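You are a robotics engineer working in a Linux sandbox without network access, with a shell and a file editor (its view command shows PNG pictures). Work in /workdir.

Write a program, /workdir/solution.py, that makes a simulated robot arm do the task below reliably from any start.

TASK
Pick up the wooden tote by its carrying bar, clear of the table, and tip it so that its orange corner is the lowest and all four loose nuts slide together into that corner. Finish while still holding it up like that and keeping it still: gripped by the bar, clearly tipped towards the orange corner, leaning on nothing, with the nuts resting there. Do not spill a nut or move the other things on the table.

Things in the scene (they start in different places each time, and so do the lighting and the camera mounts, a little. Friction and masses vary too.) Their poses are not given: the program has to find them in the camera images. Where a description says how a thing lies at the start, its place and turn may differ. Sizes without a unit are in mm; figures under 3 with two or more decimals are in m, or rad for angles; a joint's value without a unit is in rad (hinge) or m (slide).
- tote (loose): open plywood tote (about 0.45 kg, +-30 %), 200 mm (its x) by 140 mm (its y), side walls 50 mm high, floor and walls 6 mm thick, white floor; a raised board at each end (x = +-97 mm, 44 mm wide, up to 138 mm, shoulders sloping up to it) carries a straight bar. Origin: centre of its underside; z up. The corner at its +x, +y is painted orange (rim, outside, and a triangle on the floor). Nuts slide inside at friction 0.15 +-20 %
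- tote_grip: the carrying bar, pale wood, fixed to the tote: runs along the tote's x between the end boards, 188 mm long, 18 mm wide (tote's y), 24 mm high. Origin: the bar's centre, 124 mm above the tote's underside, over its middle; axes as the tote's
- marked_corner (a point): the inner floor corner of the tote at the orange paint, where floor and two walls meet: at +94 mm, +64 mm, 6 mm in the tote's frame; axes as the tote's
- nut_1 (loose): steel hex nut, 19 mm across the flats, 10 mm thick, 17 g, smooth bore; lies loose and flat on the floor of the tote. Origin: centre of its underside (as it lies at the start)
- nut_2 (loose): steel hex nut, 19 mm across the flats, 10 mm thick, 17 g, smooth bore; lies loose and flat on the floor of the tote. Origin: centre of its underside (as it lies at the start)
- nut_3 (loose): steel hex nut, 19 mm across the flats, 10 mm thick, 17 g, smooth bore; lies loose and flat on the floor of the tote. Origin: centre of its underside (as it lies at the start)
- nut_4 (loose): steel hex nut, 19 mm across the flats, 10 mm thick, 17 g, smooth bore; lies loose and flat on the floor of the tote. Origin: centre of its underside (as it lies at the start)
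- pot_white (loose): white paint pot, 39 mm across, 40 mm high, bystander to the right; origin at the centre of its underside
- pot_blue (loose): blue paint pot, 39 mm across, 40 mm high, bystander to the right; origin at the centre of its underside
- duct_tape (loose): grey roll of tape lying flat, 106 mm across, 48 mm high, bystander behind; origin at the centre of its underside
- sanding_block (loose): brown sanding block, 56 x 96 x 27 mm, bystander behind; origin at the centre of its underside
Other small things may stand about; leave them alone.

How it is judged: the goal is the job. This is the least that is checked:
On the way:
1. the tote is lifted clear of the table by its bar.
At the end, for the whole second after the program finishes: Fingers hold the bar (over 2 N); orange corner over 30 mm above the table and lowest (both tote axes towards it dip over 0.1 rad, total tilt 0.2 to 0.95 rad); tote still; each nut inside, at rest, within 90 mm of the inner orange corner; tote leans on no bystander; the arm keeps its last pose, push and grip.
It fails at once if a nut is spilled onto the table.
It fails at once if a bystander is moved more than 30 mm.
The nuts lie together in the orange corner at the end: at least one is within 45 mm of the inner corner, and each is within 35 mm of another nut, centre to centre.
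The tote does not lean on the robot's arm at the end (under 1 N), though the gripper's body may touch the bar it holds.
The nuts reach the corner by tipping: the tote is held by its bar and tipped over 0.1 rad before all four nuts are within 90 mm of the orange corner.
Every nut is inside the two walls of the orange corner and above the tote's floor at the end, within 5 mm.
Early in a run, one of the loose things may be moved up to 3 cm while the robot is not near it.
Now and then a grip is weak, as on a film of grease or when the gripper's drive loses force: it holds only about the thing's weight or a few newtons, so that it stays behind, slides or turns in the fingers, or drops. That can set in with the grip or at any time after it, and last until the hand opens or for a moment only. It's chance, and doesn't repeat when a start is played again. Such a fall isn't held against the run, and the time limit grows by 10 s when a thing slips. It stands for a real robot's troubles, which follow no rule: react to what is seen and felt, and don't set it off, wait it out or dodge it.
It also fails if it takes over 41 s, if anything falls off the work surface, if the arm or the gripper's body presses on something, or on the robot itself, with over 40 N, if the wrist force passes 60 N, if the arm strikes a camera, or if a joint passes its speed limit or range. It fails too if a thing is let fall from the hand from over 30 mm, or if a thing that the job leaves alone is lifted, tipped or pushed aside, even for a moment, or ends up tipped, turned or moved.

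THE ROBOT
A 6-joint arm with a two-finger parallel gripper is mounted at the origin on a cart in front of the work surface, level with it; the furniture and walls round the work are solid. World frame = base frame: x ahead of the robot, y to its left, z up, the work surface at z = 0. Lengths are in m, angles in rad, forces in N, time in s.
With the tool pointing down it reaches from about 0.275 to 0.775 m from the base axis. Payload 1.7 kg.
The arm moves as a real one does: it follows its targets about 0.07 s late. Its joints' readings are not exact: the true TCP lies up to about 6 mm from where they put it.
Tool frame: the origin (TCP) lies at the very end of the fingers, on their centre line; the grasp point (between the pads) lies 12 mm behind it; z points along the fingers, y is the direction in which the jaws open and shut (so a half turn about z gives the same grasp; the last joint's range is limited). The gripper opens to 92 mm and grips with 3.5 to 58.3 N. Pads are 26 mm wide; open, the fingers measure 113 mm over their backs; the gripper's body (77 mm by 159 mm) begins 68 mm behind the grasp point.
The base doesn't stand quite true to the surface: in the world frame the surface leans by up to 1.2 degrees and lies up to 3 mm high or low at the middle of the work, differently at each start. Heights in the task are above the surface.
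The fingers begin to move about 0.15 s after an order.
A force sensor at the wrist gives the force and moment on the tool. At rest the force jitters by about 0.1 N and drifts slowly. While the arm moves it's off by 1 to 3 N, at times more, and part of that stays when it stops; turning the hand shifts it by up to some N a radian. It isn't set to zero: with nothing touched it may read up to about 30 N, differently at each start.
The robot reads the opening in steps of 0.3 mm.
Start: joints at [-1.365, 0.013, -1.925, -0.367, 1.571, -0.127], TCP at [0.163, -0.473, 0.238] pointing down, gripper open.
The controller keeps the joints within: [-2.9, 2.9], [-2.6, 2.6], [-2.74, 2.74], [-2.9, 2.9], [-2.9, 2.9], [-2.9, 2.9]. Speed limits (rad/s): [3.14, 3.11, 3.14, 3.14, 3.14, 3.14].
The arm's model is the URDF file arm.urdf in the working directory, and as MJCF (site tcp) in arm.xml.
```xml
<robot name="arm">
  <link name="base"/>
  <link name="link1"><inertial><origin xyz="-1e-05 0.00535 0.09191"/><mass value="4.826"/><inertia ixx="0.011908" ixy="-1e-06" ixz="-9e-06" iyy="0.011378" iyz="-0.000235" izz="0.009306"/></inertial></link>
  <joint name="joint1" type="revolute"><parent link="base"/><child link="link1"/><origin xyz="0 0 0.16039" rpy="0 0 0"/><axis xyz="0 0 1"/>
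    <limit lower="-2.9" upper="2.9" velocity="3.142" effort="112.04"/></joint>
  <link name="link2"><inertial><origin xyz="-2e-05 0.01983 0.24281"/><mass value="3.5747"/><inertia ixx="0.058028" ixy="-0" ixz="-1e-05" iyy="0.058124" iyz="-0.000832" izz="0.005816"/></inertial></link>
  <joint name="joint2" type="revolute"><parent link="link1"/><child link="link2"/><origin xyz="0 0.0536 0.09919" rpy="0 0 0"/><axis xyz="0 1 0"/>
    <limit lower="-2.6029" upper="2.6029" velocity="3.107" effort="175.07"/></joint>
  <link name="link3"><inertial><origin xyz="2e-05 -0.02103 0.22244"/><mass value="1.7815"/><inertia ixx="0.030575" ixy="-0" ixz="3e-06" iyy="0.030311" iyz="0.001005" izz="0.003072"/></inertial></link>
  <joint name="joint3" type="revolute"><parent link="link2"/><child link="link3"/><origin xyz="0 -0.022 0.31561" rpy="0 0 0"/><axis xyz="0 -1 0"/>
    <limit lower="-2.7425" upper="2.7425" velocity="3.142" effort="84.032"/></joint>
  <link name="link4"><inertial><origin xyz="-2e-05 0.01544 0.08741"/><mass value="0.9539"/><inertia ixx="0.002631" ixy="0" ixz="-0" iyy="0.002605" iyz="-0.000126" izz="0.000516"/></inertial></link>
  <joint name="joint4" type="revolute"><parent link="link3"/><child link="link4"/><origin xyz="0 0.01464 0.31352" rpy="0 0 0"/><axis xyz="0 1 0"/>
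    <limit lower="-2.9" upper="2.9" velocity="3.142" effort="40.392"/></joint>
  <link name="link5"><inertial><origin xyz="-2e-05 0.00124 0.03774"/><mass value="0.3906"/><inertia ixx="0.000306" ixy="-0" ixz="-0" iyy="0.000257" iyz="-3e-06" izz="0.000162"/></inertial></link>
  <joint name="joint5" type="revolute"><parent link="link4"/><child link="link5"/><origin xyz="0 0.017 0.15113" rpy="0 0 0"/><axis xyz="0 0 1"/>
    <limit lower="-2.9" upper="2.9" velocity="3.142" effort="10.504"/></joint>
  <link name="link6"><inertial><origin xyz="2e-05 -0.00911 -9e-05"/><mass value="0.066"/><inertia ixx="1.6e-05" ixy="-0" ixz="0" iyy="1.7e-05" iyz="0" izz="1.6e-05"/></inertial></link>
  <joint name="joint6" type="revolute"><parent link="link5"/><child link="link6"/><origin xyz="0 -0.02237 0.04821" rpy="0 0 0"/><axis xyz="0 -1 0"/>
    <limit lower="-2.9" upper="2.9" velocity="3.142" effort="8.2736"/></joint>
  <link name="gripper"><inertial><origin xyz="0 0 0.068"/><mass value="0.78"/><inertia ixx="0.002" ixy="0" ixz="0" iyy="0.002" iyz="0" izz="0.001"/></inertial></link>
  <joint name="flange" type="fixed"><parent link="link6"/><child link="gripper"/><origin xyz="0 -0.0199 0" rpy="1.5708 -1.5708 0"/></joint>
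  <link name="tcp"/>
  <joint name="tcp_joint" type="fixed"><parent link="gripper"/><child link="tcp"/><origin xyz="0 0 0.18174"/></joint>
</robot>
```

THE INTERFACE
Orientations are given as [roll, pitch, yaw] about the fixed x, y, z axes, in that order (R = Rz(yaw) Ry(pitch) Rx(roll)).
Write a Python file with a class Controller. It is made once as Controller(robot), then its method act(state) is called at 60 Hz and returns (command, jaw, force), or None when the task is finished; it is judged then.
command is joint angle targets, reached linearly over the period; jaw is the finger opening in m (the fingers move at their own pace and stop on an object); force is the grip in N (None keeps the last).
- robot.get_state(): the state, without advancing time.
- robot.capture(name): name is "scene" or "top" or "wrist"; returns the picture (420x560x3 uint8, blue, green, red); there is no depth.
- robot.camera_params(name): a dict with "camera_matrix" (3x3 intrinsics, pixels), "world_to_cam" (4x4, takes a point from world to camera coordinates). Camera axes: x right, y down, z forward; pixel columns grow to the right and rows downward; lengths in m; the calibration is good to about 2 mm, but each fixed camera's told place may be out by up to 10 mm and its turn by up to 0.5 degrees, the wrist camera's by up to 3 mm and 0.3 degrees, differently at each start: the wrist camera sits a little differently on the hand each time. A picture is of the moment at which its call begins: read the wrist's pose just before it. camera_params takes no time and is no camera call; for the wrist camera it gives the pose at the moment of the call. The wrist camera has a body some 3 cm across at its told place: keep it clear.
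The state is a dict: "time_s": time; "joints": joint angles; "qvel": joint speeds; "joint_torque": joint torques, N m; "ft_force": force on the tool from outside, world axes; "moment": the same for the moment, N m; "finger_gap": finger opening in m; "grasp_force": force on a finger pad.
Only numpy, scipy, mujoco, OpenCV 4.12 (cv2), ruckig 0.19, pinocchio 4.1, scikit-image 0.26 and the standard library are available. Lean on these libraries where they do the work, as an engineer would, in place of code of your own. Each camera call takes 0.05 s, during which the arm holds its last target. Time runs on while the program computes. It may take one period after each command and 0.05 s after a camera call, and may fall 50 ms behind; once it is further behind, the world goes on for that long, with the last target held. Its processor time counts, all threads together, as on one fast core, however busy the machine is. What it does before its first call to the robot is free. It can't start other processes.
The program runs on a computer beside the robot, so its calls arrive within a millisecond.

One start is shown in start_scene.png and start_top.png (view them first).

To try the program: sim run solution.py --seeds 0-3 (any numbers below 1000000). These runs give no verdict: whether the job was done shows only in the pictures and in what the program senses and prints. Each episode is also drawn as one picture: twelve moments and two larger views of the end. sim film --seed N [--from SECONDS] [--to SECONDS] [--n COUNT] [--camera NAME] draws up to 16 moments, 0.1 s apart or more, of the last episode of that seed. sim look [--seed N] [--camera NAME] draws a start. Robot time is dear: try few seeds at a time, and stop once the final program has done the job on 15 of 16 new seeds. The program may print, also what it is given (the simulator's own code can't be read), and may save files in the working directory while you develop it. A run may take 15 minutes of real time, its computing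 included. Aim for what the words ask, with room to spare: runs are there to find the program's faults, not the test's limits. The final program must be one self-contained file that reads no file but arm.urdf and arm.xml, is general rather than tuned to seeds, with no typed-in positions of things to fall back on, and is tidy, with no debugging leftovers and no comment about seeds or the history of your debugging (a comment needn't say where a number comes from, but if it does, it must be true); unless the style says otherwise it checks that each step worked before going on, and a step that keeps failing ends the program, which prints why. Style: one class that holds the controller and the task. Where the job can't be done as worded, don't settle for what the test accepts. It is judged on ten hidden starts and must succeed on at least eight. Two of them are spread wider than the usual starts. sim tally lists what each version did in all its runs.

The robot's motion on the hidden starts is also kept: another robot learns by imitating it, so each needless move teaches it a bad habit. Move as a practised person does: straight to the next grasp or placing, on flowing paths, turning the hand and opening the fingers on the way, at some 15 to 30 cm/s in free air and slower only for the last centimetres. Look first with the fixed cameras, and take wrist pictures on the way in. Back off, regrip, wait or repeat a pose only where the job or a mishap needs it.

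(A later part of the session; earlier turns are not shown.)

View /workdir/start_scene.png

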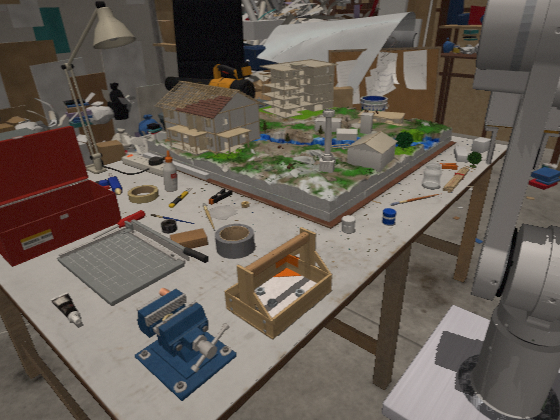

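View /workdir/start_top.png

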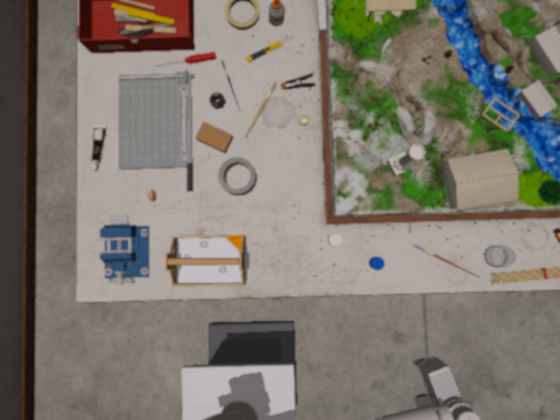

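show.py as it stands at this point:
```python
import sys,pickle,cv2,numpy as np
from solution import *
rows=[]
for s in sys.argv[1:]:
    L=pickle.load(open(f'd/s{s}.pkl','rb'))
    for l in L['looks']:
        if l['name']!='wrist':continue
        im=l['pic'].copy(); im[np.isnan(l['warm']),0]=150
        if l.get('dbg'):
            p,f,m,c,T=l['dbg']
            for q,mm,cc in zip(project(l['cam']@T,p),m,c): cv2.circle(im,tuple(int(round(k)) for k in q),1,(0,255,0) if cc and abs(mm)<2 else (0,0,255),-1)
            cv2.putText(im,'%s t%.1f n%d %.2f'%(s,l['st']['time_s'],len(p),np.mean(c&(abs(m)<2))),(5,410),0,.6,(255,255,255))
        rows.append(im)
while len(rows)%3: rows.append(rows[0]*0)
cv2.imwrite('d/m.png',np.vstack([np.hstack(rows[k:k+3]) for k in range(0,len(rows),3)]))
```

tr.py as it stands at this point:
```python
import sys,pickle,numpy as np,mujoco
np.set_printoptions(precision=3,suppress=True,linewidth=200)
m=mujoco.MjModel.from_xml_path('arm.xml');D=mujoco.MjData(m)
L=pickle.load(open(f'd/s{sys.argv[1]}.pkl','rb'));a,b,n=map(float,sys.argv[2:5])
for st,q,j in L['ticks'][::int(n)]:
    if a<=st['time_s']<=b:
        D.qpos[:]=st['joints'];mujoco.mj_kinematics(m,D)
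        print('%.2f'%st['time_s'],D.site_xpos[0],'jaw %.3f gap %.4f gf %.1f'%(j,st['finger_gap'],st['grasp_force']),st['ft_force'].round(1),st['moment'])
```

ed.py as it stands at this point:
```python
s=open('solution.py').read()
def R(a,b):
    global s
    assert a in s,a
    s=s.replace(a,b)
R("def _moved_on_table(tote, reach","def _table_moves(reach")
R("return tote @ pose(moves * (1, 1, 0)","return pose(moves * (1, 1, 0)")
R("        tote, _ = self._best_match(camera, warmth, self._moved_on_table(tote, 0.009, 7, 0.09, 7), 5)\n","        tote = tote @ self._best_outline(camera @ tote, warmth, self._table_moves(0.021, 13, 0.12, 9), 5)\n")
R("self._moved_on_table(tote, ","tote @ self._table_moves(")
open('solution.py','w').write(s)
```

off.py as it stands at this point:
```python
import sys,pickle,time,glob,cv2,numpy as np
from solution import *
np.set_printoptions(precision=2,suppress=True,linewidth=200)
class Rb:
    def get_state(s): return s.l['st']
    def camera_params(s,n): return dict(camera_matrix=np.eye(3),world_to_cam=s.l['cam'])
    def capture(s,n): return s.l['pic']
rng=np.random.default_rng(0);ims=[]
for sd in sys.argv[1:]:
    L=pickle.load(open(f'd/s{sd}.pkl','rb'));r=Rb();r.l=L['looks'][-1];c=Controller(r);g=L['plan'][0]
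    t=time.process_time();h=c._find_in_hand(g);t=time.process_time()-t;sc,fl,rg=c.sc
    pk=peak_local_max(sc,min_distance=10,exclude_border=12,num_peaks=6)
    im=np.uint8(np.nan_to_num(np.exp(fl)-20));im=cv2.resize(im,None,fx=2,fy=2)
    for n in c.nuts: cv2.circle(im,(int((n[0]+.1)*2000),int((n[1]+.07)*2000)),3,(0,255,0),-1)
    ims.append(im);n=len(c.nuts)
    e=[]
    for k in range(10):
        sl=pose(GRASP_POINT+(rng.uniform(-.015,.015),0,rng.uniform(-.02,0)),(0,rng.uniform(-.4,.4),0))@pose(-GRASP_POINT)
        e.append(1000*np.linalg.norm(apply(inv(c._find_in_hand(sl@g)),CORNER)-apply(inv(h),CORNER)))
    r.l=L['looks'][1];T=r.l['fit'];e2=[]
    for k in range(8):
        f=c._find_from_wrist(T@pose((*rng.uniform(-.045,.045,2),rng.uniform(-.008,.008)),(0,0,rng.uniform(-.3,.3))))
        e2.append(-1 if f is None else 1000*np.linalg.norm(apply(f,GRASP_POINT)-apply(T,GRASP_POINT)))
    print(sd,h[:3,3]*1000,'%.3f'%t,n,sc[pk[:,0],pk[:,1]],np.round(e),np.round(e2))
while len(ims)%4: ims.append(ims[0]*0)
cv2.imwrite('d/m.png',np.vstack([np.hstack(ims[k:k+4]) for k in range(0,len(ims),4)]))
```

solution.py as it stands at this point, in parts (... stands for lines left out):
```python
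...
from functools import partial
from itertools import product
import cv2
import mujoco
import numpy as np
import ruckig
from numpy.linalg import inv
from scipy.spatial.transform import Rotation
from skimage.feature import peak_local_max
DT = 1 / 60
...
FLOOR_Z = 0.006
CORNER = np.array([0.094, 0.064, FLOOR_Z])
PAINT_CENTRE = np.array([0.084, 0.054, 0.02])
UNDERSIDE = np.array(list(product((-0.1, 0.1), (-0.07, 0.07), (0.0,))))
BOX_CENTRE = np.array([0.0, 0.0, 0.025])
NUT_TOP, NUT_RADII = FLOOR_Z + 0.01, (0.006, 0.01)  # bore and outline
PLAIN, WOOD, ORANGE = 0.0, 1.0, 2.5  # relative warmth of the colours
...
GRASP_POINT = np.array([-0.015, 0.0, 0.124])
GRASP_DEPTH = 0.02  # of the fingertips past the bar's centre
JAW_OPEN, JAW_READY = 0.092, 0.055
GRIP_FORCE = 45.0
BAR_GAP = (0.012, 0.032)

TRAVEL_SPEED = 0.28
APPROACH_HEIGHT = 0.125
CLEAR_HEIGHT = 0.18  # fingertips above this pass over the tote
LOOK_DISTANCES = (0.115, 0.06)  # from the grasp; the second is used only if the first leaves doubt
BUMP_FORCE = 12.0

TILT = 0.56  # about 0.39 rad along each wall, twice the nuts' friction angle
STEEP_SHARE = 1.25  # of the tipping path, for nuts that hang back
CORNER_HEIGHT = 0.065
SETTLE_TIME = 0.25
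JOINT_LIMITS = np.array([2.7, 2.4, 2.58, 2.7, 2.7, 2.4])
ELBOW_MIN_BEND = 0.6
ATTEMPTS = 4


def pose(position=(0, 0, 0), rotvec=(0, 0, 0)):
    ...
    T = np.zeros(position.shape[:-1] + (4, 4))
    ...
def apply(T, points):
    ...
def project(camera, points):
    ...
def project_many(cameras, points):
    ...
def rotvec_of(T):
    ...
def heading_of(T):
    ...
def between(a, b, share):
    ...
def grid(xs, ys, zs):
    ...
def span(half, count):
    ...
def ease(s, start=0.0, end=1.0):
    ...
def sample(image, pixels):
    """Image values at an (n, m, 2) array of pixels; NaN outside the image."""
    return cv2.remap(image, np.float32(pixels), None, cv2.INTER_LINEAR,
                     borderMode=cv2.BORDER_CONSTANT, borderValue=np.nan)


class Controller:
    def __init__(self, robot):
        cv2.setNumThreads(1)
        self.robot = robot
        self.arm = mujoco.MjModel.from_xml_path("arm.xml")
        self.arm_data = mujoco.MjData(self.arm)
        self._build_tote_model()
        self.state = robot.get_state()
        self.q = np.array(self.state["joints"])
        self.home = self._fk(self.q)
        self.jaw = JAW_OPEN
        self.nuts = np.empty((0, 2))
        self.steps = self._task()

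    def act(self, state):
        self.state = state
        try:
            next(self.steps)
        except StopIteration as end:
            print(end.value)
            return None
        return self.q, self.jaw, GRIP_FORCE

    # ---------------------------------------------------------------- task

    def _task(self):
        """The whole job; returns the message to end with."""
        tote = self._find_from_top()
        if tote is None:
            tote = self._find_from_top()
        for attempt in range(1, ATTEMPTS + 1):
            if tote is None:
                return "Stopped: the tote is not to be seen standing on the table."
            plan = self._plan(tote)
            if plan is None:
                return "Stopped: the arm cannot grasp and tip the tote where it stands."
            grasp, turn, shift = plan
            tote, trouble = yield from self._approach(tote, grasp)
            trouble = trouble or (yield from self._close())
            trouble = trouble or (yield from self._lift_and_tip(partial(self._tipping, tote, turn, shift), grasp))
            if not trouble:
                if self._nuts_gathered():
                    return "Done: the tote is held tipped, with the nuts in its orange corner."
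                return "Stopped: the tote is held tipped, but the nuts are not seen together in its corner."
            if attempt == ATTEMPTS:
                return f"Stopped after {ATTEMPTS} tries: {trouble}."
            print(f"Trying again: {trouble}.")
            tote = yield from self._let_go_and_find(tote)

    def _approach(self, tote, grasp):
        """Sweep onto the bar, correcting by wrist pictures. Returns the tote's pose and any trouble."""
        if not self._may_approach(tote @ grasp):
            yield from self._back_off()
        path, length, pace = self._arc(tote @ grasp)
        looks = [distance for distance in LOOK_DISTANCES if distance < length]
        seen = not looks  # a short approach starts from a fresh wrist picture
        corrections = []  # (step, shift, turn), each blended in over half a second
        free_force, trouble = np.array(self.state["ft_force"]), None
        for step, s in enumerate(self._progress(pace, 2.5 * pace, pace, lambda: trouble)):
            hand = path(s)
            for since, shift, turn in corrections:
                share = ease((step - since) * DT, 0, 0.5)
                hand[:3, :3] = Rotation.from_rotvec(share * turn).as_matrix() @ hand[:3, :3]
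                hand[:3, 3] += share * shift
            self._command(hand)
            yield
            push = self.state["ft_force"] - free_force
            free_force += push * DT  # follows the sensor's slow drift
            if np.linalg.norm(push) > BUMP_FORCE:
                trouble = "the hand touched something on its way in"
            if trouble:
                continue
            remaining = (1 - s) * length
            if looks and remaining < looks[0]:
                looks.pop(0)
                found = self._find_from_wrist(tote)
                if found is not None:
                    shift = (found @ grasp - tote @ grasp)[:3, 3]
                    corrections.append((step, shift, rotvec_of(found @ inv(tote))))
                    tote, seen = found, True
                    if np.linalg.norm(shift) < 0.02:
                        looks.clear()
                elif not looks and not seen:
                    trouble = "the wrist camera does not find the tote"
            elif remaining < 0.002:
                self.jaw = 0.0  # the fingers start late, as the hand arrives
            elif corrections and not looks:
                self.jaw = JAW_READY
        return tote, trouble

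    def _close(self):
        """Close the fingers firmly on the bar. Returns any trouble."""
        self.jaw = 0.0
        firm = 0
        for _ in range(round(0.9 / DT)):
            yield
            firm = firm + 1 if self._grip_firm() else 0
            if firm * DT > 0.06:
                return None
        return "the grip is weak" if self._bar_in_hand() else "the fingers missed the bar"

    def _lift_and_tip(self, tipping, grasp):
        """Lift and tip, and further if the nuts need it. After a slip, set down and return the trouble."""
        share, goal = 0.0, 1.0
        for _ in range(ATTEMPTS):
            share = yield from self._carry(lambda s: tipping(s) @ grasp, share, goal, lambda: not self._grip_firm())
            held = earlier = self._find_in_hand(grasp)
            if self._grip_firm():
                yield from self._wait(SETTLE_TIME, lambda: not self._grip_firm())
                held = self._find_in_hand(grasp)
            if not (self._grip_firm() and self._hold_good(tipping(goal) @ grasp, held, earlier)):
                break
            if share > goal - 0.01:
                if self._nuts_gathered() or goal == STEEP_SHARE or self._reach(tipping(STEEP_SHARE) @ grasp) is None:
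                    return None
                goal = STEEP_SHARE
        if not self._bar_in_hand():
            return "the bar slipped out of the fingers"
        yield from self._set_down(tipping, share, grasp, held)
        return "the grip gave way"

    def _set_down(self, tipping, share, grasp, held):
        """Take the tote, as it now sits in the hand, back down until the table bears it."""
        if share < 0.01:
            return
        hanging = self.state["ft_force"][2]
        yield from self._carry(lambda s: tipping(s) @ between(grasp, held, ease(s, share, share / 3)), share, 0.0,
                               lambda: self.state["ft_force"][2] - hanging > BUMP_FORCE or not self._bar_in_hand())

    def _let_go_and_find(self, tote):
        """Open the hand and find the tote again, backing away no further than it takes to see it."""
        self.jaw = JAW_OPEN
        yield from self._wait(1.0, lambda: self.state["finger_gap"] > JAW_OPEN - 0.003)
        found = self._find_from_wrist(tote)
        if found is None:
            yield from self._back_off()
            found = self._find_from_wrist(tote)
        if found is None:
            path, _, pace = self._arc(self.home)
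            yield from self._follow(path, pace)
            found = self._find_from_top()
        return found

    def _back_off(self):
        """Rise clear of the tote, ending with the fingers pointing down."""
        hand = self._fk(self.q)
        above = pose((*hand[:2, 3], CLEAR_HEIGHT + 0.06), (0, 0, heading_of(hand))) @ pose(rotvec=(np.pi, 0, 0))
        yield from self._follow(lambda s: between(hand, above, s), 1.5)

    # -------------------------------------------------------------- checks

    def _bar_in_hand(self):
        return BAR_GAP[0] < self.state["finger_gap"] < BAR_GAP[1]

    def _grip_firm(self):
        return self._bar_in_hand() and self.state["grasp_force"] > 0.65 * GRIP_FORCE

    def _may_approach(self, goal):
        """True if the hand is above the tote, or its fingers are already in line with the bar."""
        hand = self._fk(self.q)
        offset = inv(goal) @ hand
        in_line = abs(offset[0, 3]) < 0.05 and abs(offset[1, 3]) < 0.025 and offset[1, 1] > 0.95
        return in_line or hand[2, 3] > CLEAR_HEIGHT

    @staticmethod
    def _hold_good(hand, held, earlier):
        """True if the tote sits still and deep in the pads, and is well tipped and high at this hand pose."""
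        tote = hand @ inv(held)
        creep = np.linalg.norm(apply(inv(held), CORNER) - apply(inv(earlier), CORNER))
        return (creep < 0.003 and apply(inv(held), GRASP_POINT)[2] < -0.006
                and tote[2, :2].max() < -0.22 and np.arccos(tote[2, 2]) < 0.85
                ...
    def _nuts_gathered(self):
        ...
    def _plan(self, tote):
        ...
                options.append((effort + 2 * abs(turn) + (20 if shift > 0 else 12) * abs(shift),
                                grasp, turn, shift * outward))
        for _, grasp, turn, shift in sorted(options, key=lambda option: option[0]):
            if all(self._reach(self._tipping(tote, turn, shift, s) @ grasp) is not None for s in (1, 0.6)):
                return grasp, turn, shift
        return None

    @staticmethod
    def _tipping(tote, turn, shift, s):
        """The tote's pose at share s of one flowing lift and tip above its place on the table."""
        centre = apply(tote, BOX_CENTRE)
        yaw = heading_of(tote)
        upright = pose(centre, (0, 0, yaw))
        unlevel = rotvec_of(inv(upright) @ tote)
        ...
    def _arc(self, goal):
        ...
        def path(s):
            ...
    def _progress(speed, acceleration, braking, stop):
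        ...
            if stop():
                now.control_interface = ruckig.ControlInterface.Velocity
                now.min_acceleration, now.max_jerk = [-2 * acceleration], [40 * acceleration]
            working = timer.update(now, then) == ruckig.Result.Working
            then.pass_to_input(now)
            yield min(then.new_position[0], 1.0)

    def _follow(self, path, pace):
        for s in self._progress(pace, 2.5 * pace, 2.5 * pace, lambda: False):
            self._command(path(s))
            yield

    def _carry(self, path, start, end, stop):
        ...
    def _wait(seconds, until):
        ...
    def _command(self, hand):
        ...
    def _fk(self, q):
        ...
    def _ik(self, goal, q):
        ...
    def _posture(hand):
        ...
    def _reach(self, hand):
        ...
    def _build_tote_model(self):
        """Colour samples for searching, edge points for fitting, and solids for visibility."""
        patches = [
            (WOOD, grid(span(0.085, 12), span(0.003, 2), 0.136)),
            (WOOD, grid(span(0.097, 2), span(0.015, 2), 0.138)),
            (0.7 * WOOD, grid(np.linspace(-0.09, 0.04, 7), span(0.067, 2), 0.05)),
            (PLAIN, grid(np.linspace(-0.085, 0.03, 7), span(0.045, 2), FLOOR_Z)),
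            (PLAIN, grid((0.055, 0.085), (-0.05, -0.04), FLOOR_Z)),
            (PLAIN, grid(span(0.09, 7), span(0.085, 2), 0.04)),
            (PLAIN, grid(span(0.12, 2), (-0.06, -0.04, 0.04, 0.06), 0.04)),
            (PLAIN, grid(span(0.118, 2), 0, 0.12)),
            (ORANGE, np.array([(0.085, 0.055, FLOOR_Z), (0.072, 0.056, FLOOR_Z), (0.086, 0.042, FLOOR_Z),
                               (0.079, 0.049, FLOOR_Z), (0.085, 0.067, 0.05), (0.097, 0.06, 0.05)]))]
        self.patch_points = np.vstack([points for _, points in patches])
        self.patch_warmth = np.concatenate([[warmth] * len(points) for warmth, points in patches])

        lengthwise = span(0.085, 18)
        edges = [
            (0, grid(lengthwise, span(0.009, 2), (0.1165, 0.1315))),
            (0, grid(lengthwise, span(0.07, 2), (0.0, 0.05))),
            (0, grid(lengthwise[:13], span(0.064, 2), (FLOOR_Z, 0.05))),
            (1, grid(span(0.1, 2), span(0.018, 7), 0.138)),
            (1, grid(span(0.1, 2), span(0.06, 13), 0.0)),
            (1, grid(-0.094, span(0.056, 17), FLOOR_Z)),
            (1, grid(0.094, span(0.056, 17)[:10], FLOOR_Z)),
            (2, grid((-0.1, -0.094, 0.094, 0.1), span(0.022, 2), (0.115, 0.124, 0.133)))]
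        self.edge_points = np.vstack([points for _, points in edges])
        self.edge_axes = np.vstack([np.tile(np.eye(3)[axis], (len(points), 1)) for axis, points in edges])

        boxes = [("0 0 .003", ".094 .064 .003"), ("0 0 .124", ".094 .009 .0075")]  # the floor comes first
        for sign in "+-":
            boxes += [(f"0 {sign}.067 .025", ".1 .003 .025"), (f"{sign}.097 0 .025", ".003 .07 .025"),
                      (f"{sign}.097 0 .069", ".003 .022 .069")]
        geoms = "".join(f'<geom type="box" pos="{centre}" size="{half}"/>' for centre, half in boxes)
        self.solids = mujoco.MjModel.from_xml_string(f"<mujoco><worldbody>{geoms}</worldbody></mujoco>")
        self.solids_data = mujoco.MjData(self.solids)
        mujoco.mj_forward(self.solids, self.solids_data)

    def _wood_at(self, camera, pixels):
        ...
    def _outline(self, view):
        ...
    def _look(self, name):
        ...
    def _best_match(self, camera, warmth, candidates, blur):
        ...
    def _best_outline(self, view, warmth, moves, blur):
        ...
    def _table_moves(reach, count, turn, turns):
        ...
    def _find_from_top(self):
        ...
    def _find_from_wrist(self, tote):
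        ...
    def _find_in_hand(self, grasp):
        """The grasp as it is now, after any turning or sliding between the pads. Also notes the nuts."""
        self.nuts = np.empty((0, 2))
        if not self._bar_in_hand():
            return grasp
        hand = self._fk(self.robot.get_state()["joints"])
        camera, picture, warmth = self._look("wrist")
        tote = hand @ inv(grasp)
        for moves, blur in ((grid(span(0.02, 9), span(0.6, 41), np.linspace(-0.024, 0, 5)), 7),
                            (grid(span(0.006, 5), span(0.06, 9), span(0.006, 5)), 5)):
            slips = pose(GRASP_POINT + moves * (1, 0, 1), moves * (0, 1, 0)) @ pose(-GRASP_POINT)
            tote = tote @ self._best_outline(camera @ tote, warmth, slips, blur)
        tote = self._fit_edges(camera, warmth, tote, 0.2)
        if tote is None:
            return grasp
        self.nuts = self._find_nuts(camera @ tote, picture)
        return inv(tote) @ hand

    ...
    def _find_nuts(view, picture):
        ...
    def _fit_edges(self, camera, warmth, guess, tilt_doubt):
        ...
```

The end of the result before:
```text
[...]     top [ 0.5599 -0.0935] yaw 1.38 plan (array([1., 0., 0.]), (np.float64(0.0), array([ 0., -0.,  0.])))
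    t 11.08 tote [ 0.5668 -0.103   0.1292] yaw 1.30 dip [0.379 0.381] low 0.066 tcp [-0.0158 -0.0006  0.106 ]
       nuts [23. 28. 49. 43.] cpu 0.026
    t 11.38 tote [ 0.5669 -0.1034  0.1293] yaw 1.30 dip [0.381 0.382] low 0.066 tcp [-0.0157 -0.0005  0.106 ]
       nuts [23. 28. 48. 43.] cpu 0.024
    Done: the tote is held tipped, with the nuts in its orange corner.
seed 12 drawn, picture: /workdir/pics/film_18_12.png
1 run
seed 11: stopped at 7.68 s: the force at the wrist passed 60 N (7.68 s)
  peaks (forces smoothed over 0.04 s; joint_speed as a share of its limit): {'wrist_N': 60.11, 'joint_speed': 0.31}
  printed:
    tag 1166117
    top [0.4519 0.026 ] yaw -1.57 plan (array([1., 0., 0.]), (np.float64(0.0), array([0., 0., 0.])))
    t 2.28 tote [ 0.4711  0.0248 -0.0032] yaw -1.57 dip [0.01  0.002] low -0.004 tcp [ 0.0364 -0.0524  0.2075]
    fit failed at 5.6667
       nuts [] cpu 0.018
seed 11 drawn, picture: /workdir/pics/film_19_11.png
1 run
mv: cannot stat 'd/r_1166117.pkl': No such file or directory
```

```bash
cd /workdir; p=$(sim film --seed 11 --from 5.2 --to 7.7 --n 12 | awk '/picture/{print $NF}'); cp $p d/z.png; python3 show.py 15; python3 tr.py 15 5.3 10.6 5
```

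View /workdir/d/z.png

View /workdir/d/m.png

```text
5.35 [ 0.647 -0.044  0.212] jaw 0.000 gap 0.0179 gf 44.9 [-0.3 -1.7 -1.7] [-0.558 -0.164 -0.05 ]
5.43 [ 0.647 -0.046  0.215] jaw 0.000 gap 0.0179 gf 3.5 [-1.4 -1.1 -1.3] [-0.565 -0.106 -0.031]
5.52 [ 0.648 -0.048  0.217] jaw 0.000 gap 0.0181 gf 3.5 [-1.6 -1.3 -1.9] [-0.662 -0.11  -0.042]
5.60 [ 0.648 -0.05   0.219] jaw 0.000 gap 0.0184 gf 3.5 [-1.  -1.6 -2.2] [-0.673 -0.161 -0.059]
5.73 [ 0.649 -0.052  0.218] jaw 0.000 gap 0.0186 gf 3.5 [-1.6 -1.2 -2.2] [-0.747 -0.121 -0.038]
5.82 [ 0.649 -0.052  0.218] jaw 0.000 gap 0.0186 gf 3.5 [-1.3 -1.2 -1.7] [-0.689 -0.18  -0.067]
5.90 [ 0.648 -0.053  0.217] jaw 0.000 gap 0.0186 gf 3.5 [-1.1 -1.2 -1.4] [-0.682 -0.142 -0.049]
5.98 [ 0.648 -0.054  0.216] jaw 0.000 gap 0.0186 gf 3.5 [-1.3 -0.9 -1.6] [-0.603 -0.137 -0.064]
6.07 [ 0.648 -0.055  0.212] jaw 0.000 gap 0.0186 gf 3.5 [-1.3 -1.8 -2. ] [-0.808 -0.157 -0.044]
6.15 [ 0.647 -0.054  0.209] jaw 0.000 gap 0.0186 gf 3.5 [-0.9 -1.3 -1.5] [-0.646 -0.118 -0.054]
6.23 [ 0.647 -0.051  0.208] jaw 0.000 gap 0.0186 gf 3.5 [-0.8 -1.4 -1.2] [-0.594 -0.139 -0.05 ]
6.32 [ 0.646 -0.049  0.206] jaw 0.000 gap 0.0186 gf 3.5 [-1.3 -1.3 -1.3] [-0.529 -0.135 -0.048]
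6.40 [ 0.646 -0.046  0.203] jaw 0.000 gap 0.0186 gf 3.5 [-0.7 -1.8 -1.8] [-0.492 -0.12  -0.037]
6.48 [ 0.645 -0.044  0.201] jaw 0.000 gap 0.0186 gf 3.5 [-1.1 -1.6 -1.9] [-0.466 -0.131 -0.041]
6.57 [ 0.645 -0.042  0.198] jaw 0.000 gap 0.0184 gf 3.5 [-1.5 -1.  -1.7] [-0.429 -0.112 -0.031]
6.65 [ 0.645 -0.04   0.195] jaw 0.000 gap 0.0181 gf 3.5 [-1.5 -1.6 -1.6] [-0.389 -0.105 -0.045]
6.73 [ 0.644 -0.038  0.192] jaw 0.000 gap 0.0181 gf 3.5 [-1.2 -1.1 -1.3] [-0.248  0.032 -0.018]
6.82 [ 0.644 -0.035  0.189] jaw 0.000 gap 0.0181 gf 3.5 [-0.9 -1.4 -1.4] [-0.305 -0.158 -0.047]
6.90 [ 0.643 -0.032  0.183] jaw 0.000 gap 0.0179 gf 3.5 [-1.1 -1.4 -1. ] [-0.207 -0.121 -0.054]
6.98 [ 0.643 -0.028  0.178] jaw 0.000 gap 0.0179 gf 3.5 [-1.3 -0.6 -2. ] [-0.06  -0.042 -0.038]
7.07 [ 0.643 -0.025  0.173] jaw 0.000 gap 0.0179 gf 3.5 [-1.2 -0.9 -0.6] [-0.008 -0.031 -0.027]
7.15 [ 0.643 -0.023  0.167] jaw 0.000 gap 0.0179 gf 3.5 [-1.  -1.  -1.8] [ 0.017 -0.022 -0.023]
7.23 [ 0.642 -0.023  0.159] jaw 0.000 gap 0.0179 gf 3.5 [-1.2 -1.5 -1.5] [ 0.011  0.021 -0.029]
7.32 [ 0.643 -0.023  0.15 ] jaw 0.000 gap 0.0179 gf 3.5 [-1.5 -1.9 -1. ] [-0.016 -0.009 -0.046]
7.40 [ 0.643 -0.023  0.14 ] jaw 0.000 gap 0.0179 gf 3.5 [-0.9 -1.6 -1.7] [-0.001 -0.012 -0.037]
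7.48 [ 0.643 -0.023  0.13 ] jaw 0.000 gap 0.0181 gf 3.5 [-0.5 -0.9  0.3] [ 0.013  0.013 -0.044]
7.57 [ 0.643 -0.023  0.12 ] jaw 0.000 gap 0.0179 gf 3.5 [-1.6 -1.7 -0.5] [-0.057  0.065 -0.029]
7.65 [ 0.642 -0.023  0.113] jaw 0.000 gap 0.0179 gf 3.5 [-1.5 -1.7 -0.6] [-0.07   0.054 -0.041]
7.73 [ 0.644 -0.023  0.112] jaw 0.000 gap 0.0181 gf 3.5 [-2.9 -1.6  8.4] [-0.037  0.314 -0.06 ]
7.82 [ 0.644 -0.023  0.112] jaw 0.092 gap 0.0181 gf 3.5 [-2.5 -2.1  7.7] [-0.131  0.29  -0.059]
7.90 [ 0.644 -0.023  0.112] jaw 0.092 gap 0.0179 gf 45.0 [-1.8 -2.4  7.5] [-0.026  0.291 -0.063]
7.98 [ 0.644 -0.023  0.112] jaw 0.092 gap 0.0189 gf 0.0 [-1.5 -1.5  3. ] [-0.065  0.009 -0.032]
8.07 [ 0.644 -0.022  0.11 ] jaw 0.092 gap 0.0342 gf 0.0 [-1.2 -1.1  3.2] [-0.046 -0.006 -0.033]
8.15 [ 0.643 -0.022  0.109] jaw 0.092 gap 0.0554 gf 0.0 [-1.3 -1.3  2.9] [-0.051 -0.003 -0.032]
8.23 [ 0.643 -0.022  0.109] jaw 0.092 gap 0.0774 gf 0.0 [-1.  -1.3  2.9] [-0.049 -0.007 -0.026]
8.32 [ 0.643 -0.022  0.109] jaw 0.092 gap 0.0894 gf 0.0 [-1.2 -1.6  3. ] [-0.054 -0.004 -0.03 ]
8.45 [ 0.643 -0.022  0.109] jaw 0.092 gap 0.0917 gf 0.0 [-1.2 -1.6  3.3] [-0.054 -0.004 -0.027]
8.53 [ 0.643 -0.022  0.109] jaw 0.092 gap 0.0919 gf 0.0 [-0.9 -1.4  3.1] [-0.052 -0.008 -0.028]
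8.62 [ 0.641 -0.022  0.108] jaw 0.092 gap 0.0919 gf 0.0 [-1.3 -0.3  2.5] [ 0.007 -0.011 -0.032]
8.70 [ 0.639 -0.026  0.109] jaw 0.092 gap 0.0919 gf 0.0 [-1.7 -1.4  2.5] [-0.064  0.018 -0.034]
8.78 [ 0.64  -0.03   0.111] jaw 0.000 gap 0.0919 gf 0.0 [-1.3 -2.1  2.3] [-0.096  0.008 -0.036]
8.87 [ 0.641 -0.031  0.112] jaw 0.000 gap 0.0919 gf 0.0 [-1.2 -1.4  3.2] [-0.076 -0.002 -0.032]
8.95 [ 0.641 -0.031  0.111] jaw 0.000 gap 0.0862 gf 0.0 [-1.3 -1.2  2.5] [-0.062  0.002 -0.033]
9.03 [ 0.641 -0.031  0.111] jaw 0.000 gap 0.0673 gf 0.0 [-1.1 -1.5  2.7] [-0.067  0.006 -0.036]
9.12 [ 0.641 -0.031  0.11 ] jaw 0.000 gap 0.0456 gf 0.0 [-0.9 -1.4  2.9] [-0.063  0.008 -0.032]
9.20 [ 0.641 -0.032  0.11 ] jaw 0.000 gap 0.0233 gf 4.5 [-8.2 -0.4  8.9] [ 0.499  1.47  -0.035]
9.28 [ 0.641 -0.032  0.11 ] jaw 0.000 gap 0.0179 gf 44.9 [-2.1 -1.5  5.4] [-0.07   0.227 -0.017]
9.37 [ 0.641 -0.032  0.11 ] jaw 0.000 gap 0.0179 gf 44.9 [-1.9 -1.2  4.5] [-0.028  0.183 -0.021]
9.45 [ 0.641 -0.032  0.11 ] jaw 0.000 gap 0.0179 gf 18.4 [-0.8 -1.5  3.3] [-0.028 -0.016 -0.035]
9.53 [ 0.64  -0.031  0.109] jaw 0.000 gap 0.0179 gf 15.3 [-0.2 -1.6  3.9] [-0.12  -0.141 -0.019]
9.67 [ 0.639 -0.031  0.109] jaw 0.000 gap 0.0179 gf 15.2 [-1.2 -1.8  1.1] [-0.118 -0.066 -0.032]
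9.75 [ 0.639 -0.032  0.11 ] jaw 0.000 gap 0.0179 gf 15.2 [-0.1 -0.2  1.7] [ 0.103 -0.169 -0.06 ]
9.83 [ 0.633 -0.04   0.111] jaw 0.000 gap 0.0179 gf 45.0 [-0.3 -2.1  1.4] [-0.14  -0.001 -0.018]
9.92 [ 0.626 -0.045  0.11 ] jaw 0.000 gap 0.0179 gf 45.0 [-1.7 -1.8  3.1] [-0.489  0.29  -0.003]
10.00 [ 0.626 -0.045  0.111] jaw 0.092 gap 0.0179 gf 45.0 [-1.5 -1.6  1.5] [-0.444  0.308 -0.043]
10.08 [ 0.627 -0.045  0.111] jaw 0.092 gap 0.0179 gf 45.0 [-1.2 -1.2  0.6] [-0.179  0.155 -0.039]
10.17 [ 0.627 -0.045  0.112] jaw 0.092 gap 0.0236 gf 0.0 [-1.3 -1.5  2.7] [-0.085  0.013 -0.026]
10.25 [ 0.628 -0.045  0.113] jaw 0.092 gap 0.0425 gf 0.0 [-1.1 -1.3  3.2] [-0.082  0.014 -0.017]
10.33 [ 0.628 -0.045  0.112] jaw 0.092 gap 0.0642 gf 0.0 [-1.1 -1.4  2.7] [-0.081  0.014 -0.022]
10.42 [ 0.628 -0.045  0.112] jaw 0.092 gap 0.0847 gf 0.0 [-1.1 -1.1  2.8] [-0.072  0.016 -0.025]
10.55 [ 0.628 -0.045  0.111] jaw 0.092 gap 0.0914 gf 0.0 [-1.4 -1.   3. ] [-0.074  0.006 -0.034]
```

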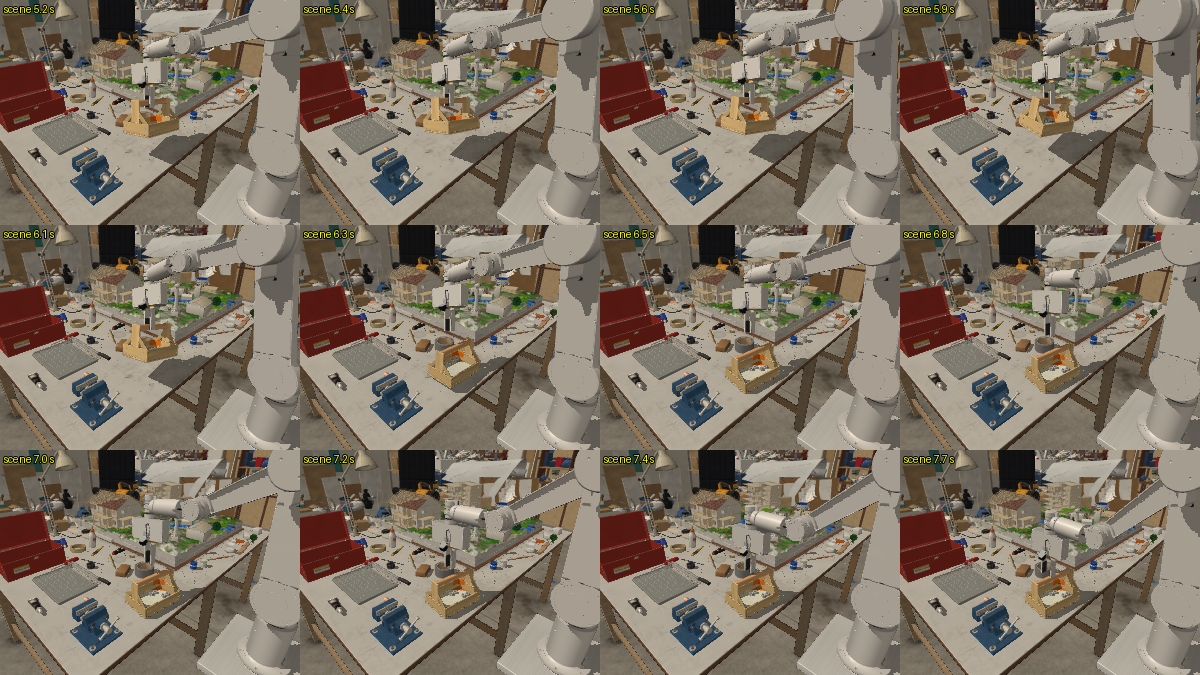

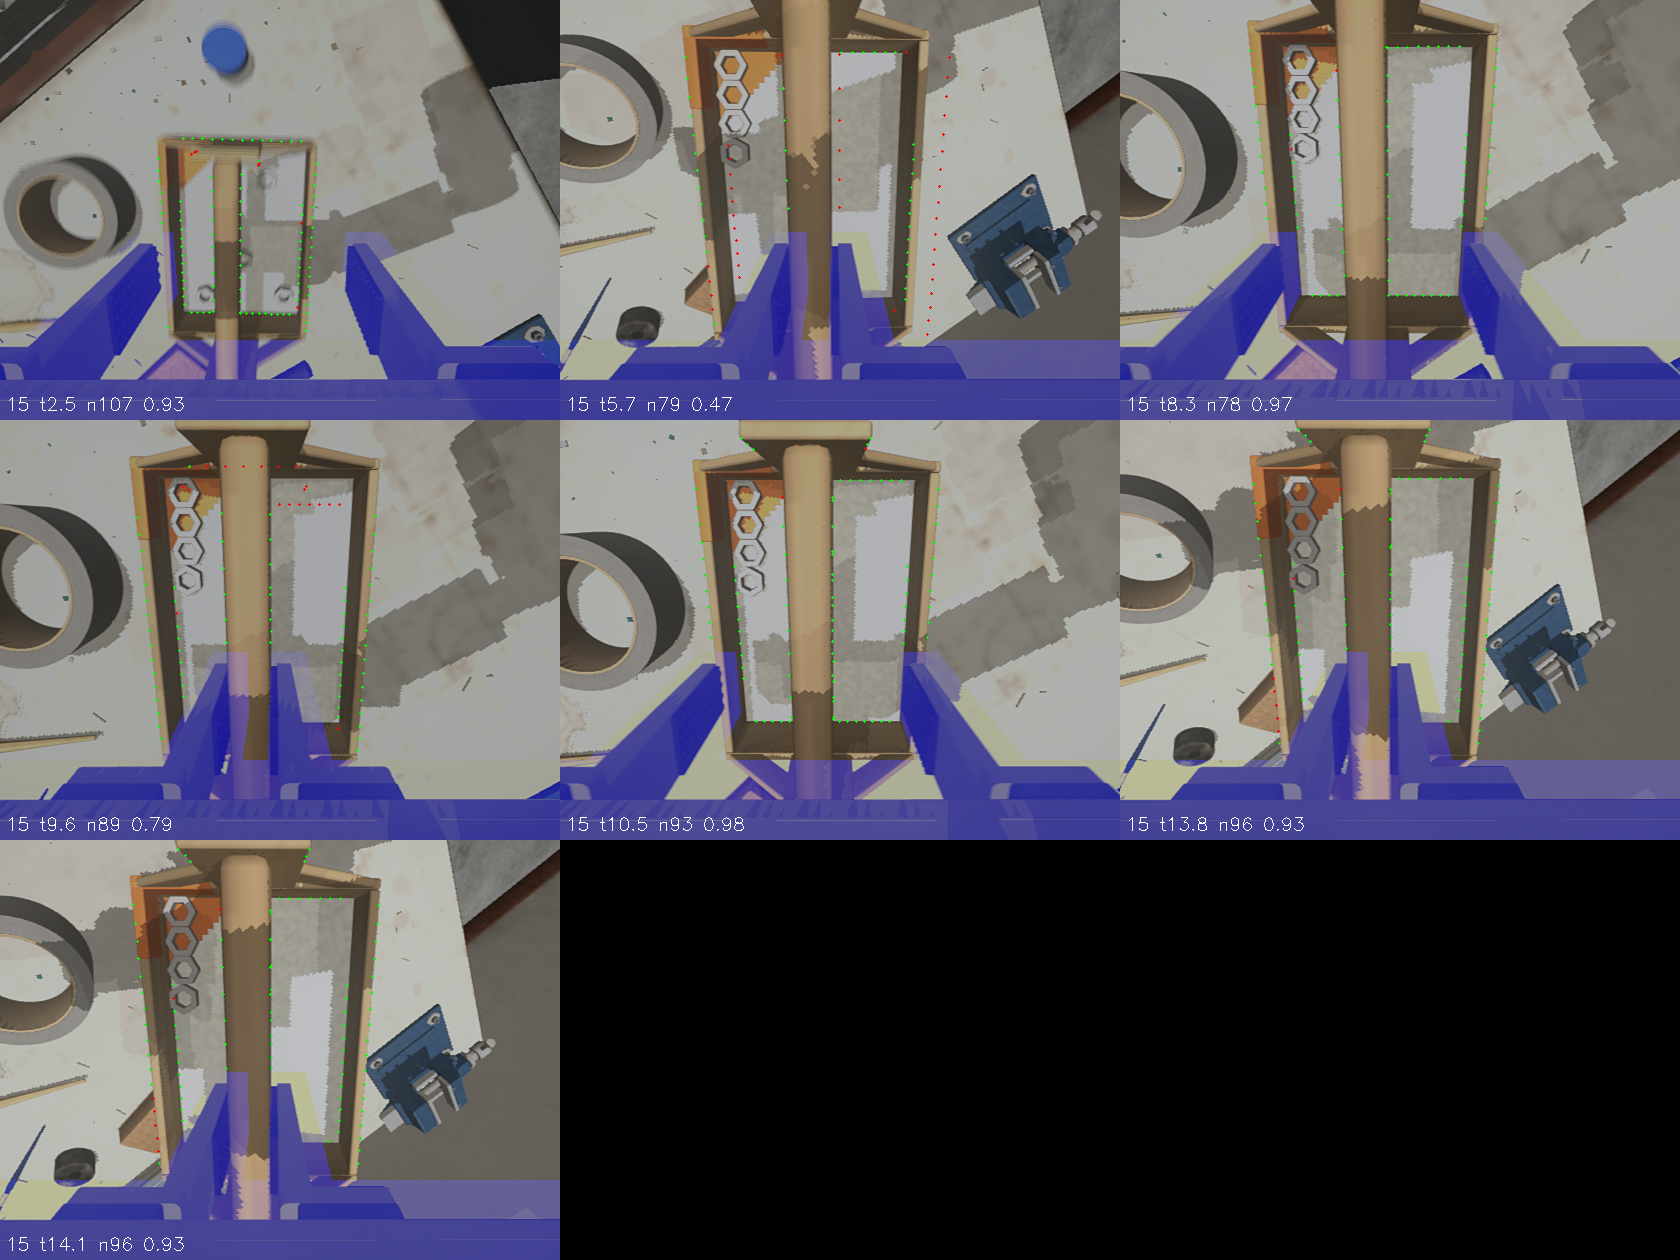

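```bash
cd /workdir; cat > ed.py <<'E'
s=open('solution.py').read()
def R(a,b):
    global s
    assert a in s,a
    s=s.replace(a,b)
R('''        return BAR_GAP[0] < self.state["finger_gap"] < BAR_GAP[1]
''','''        return BAR_GAP[0] < self.state["finger_gap"] < BAR_GAP[1] and self.state["grasp_force"] > 0.5
''')
a=s.index("        share, goal = 0.0, 1.0\n"); b=s.index("    def _let_go_and_find")
s=s[:a]+'''        share, goal = 0.0, 1.0
        steepest = goal if self._reach(tipping(STEEP_SHARE) @ grasp) is None else STEEP_SHARE
        for _ in range(ATTEMPTS):
            share = yield from self._tip(tipping, grasp, share, goal)
            held, still = yield from self._watch_hold(grasp)
            if not (still and self._hold_good(tipping(goal) @ grasp, held)):
                break
            if share > goal - 0.01:
                if self._nuts_gathered() or goal == steepest:
                    return None
                goal = steepest
        if not self._bar_in_hand():
            return "the bar slipped out of the fingers"
        yield from self._set_down(tipping, share, grasp, held)
        return "the grip gave way"

    def _tip(self, tipping, grasp, start, end):
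        """Go from one share of the tipping path to another while the grip is firm. Returns the share reached."""
        pace = TIPPING_PACE / (end - start)
        for s in self._progress(pace, 3 * pace, 2.5 * pace, lambda: not self._grip_firm()):
            share = start + s * (end - start)
            self._command(tipping(share) @ grasp)
            yield
        return share

    def _watch_hold(self, grasp):
        """Returns the grasp as the wrist camera sees it, and whether it is firm and has stopped changing."""
        held = self._find_in_hand(grasp)
        for _ in range(2):
            yield from self._wait(SETTLE_TIME, lambda: not self._grip_firm())
            if not self._grip_firm():
                break
            earlier, held = held, self._find_in_hand(grasp)
            if np.linalg.norm(apply(inv(held), CORNER) - apply(inv(earlier), CORNER)) < 0.002:
                return held, True
        return held, False

    def _set_down(self, tipping, share, grasp, held):
        """Take the tote, as it now sits in the hand, back to its place, slowly at the last."""
        above_place = inv(tipping(0)) @ tipping(share) @ grasp @ inv(held)
        if share <= RELEASE_SHARE or above_place[2, 3] < 0.008:
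            return
        hanging = self.state["ft_force"][2]

        def path(s):
            left = RELEASE_SHARE + (share - RELEASE_SHARE) * (1 - s) ** 1.5
            return tipping(left) @ between(grasp, held, ease(s, 0, 0.6))

        def landed_or_lost():
            return self.state["ft_force"][2] - hanging > LANDING_FORCE or not self._bar_in_hand()

        yield from self._follow(path, 0.6 / max(share, 0.5), landed_or_lost)

'''+s[b:]
a=s.index("    def _follow("); b=s.index("    @staticmethod\n    def _wait")
s=s[:a]+'''    def _follow(self, path, pace, stop=lambda: False):
        for s in self._progress(pace, 2.5 * pace, 2.5 * pace, stop):
            self._command(path(s))
            yield

'''+s[b:]
R("CORNER_HEIGHT = 0.065\n","RELEASE_SHARE = 0.01  # of the tipping path: 3 mm above the table\nTIPPING_PACE = 0.5  # share a second\nCORNER_HEIGHT = 0.065\n")
R("BUMP_FORCE = 12.0\n","BUMP_FORCE = 12.0\nLANDING_FORCE = 8.0\n")
a=s.index("        for moves, blur in (("); b=s.index("        tote = self._fit_edges(camera, warmth, tote, 0.2)")
s=s[:a]+'''        for slips, blur in ((self.side_slips, 7), (self.pad_slips, 7), (self.side_slips, 5), (self.pad_slips, 5)):
            tote = tote @ self._best_outline(camera @ tote, warmth, slips, blur)
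'''+s[b:]
R("        boxes = [(",'''        def about_grasp(shifts, turns):
            return pose(GRASP_POINT + shifts, turns) @ pose(-GRASP_POINT)

        moves = grid(span(0.018, 9), span(0.51, 35), (-0.02, -0.012, -0.005, 0, 0.005))
        self.pad_slips = about_grasp(moves * (1, 0, 1), moves * (0, 1, 0))
        moves = grid(span(0.3, 21), span(0.004, 5), (-0.012, -0.006, 0))
        self.side_slips = about_grasp(moves * (0, 1, 1), moves * (1, 0, 0))

        boxes = [(''')
R("edge points for fitting, and solids","edge points for fitting, likely slips, and solids")
open('solution.py','w').write(s)
t=open('off.py').read()
t=t.replace("(0,rng.uniform(-.4,.4),0))","(rng.uniform(-.15,.15)*(k%2),rng.uniform(-.4,.4),0))").replace("sl@g","sl@h")
open('off.py','w').write(t)
E
python3 ed.py; python3 off.py 0 1 2 3 4 5 6 7 8 9 10 12 15 21 30 33 34
cat > o2.py <<'E'
exec(open('off.py').read().split('rng=')[0])
for sd in (15,12):
    L=pickle.load(open(f'd/s{sd}.pkl','rb'))
    for l in L['looks']:
        if l['st']['finger_gap']<.03:
            r=Rb();r.l=l;c=Controller(r);g=L['plan'][0];h=c._find_in_hand(g);print(sd,l['st']['time_s'],h[:3,3]*1000,rotvec_of(g@inv(h)),len(c.nuts))
E
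python3 o2.py
```

```text
0 [-16.84   0.37 104.65] 0.040 4 [0.79 0.6  0.58 0.54 0.3  0.23] [0. 0. 0. 0. 0. 0. 0. 0. 0. 0.] [0. 0. 0. 0. 0. 0. 0. 0.]
1 [-16.01  -2.47 105.01] 0.032 4 [0.69 0.61 0.59 0.51 0.33 0.19] [0. 0. 0. 0. 0. 0. 0. 0. 0. 0.] [0. 0. 0. 0. 0. 0. 0. 0.]
2 [-16.02   0.09 106.35] 0.031 4 [0.61 0.6  0.57 0.53 0.28 0.23] [0. 0. 0. 0. 0. 0. 0. 0. 0. 0.] [1. 1. 1. 1. 1. 1. 1. 1.]
3 [-15.83  -0.36 105.62] 0.031 4 [0.66 0.63 0.6  0.56 0.32 0.25] [0. 0. 0. 0. 0. 0. 0. 0. 0. 0.] [0. 0. 0. 0. 0. 0. 0. 0.]
4 [-16.44  -0.45 104.93] 0.034 4 [0.79 0.69 0.59 0.52 0.29 0.22] [0. 0. 0. 0. 0. 0. 0. 0. 0. 0.] [0. 0. 0. 0. 0. 0. 0. 0.]
5 [-15.78   0.39 105.28] 0.031 4 [0.74 0.63 0.54 0.53 0.29 0.27] [0. 0. 0. 0. 0. 0. 0. 0. 0. 0.] [1. 1. 1. 0. 1. 1. 1. 1.]
6 [-16.11   0.59 105.92] 0.032 4 [0.75 0.74 0.63 0.6  0.29 0.24] [0. 0. 0. 0. 0. 0. 0. 0. 0. 0.] [1. 0. 0. 0. 0. 0. 0. 1.]
7 [-15.56  -0.99 106.26] 0.035 4 [0.65 0.63 0.62 0.59 0.31 0.29] [0. 0. 0. 0. 0. 0. 0. 0. 0. 0.] [1. 1. 1. 1. 1. 1. 1. 1.]
8 [-16.09  -1.43 104.42] 0.036 4 [0.73 0.66 0.56 0.54 0.3  0.29] [0. 0. 0. 0. 0. 0. 0. 0. 0. 0.] [0. 0. 0. 0. 0. 0. 0. 0.]
9 [-16.44   1.06 104.73] 0.038 4 [0.72 0.65 0.57 0.51 0.27 0.25] [0. 0. 0. 0. 0. 0. 0. 0. 0. 0.] [1. 1. 1. 1. 1. 1. 1. 1.]
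10 [-15.29  -2.37 106.26] 0.041 4 [0.73 0.72 0.66 0.64 0.27 0.24] [0. 0. 0. 0. 0. 0. 0. 0. 0. 0.] [0. 0. 0. 0. 0. 0. 0. 0.]
12 [-15.7   -0.54 105.99] 0.036 4 [0.75 0.71 0.54 0.39 0.3  0.3 ] [0. 0. 0. 0. 0. 0. 0. 0. 0. 0.] [1. 1. 0. 1. 1. 1. 1. 0.]
15 [-15.12  -3.18 105.44] 0.032 4 [0.74 0.7  0.64 0.54 0.32 0.29] [0. 0. 0. 0. 0. 1. 0. 0. 1. 0.] [1. 2. 1. 1. 1. 1. 1. 1.]
21 [-15.77   0.13 106.37] 0.035 4 [0.74 0.63 0.62 0.53 0.28 0.26] [ 0.  0.  0.  0.  0.  0.  0.  0.  0. 10.] [1. 1. 1. 1. 1. 1. 1. 1.]
30 [-11.91  -0.35 107.22] 0.031 4 [0.78 0.62 0.6  0.57 0.27 0.27] [0. 0. 0. 0. 0. 0. 0. 0. 0. 0.] [3. 3. 3. 3. 3. 3. 3. 3.]
33 [-16.94  -0.23 108.52] 0.035 4 [0.79 0.72 0.63 0.62 0.27 0.24] [0. 0. 0. 0. 0. 0. 0. 0. 0. 0.] [1. 1. 1. 1. 1. 2. 1. 2.]
34 [-15.31   1.29 104.33] 0.030 4 [0.53 0.51 0.5  0.44 0.27 0.26] [0. 0. 0. 0. 0. 0. 0. 0. 0. 0.] [1. 1. 1. 1. 1. 1. 1. 1.]
15 5.6667 [-24.21  -4.09 105.93] [0.06 0.04 0.  ] 4
15 9.55 [-14.97  -3.13 105.85] [ 0. -0.  0.] 4
15 13.7833 [-15.15  -3.15 105.48] [ 0.   -0.01 -0.  ] 4
15 14.0833 [-15.12  -3.18 105.44] [ 0. -0. -0.] 4
12 5.0667 [-16.88  -1.4  106.51] [ 0.05 -0.01  0.  ] 3
12 5.3667 [-16.77  -0.81 106.36] [ 0.01 -0.01  0.  ] 4
12 11.0833 [-15.71  -0.53 105.95] [ 0.   -0.01  0.  ] 3
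12 11.3833 [-15.7   -0.54 105.99] [ 0.   -0.01  0.  ] 4
```

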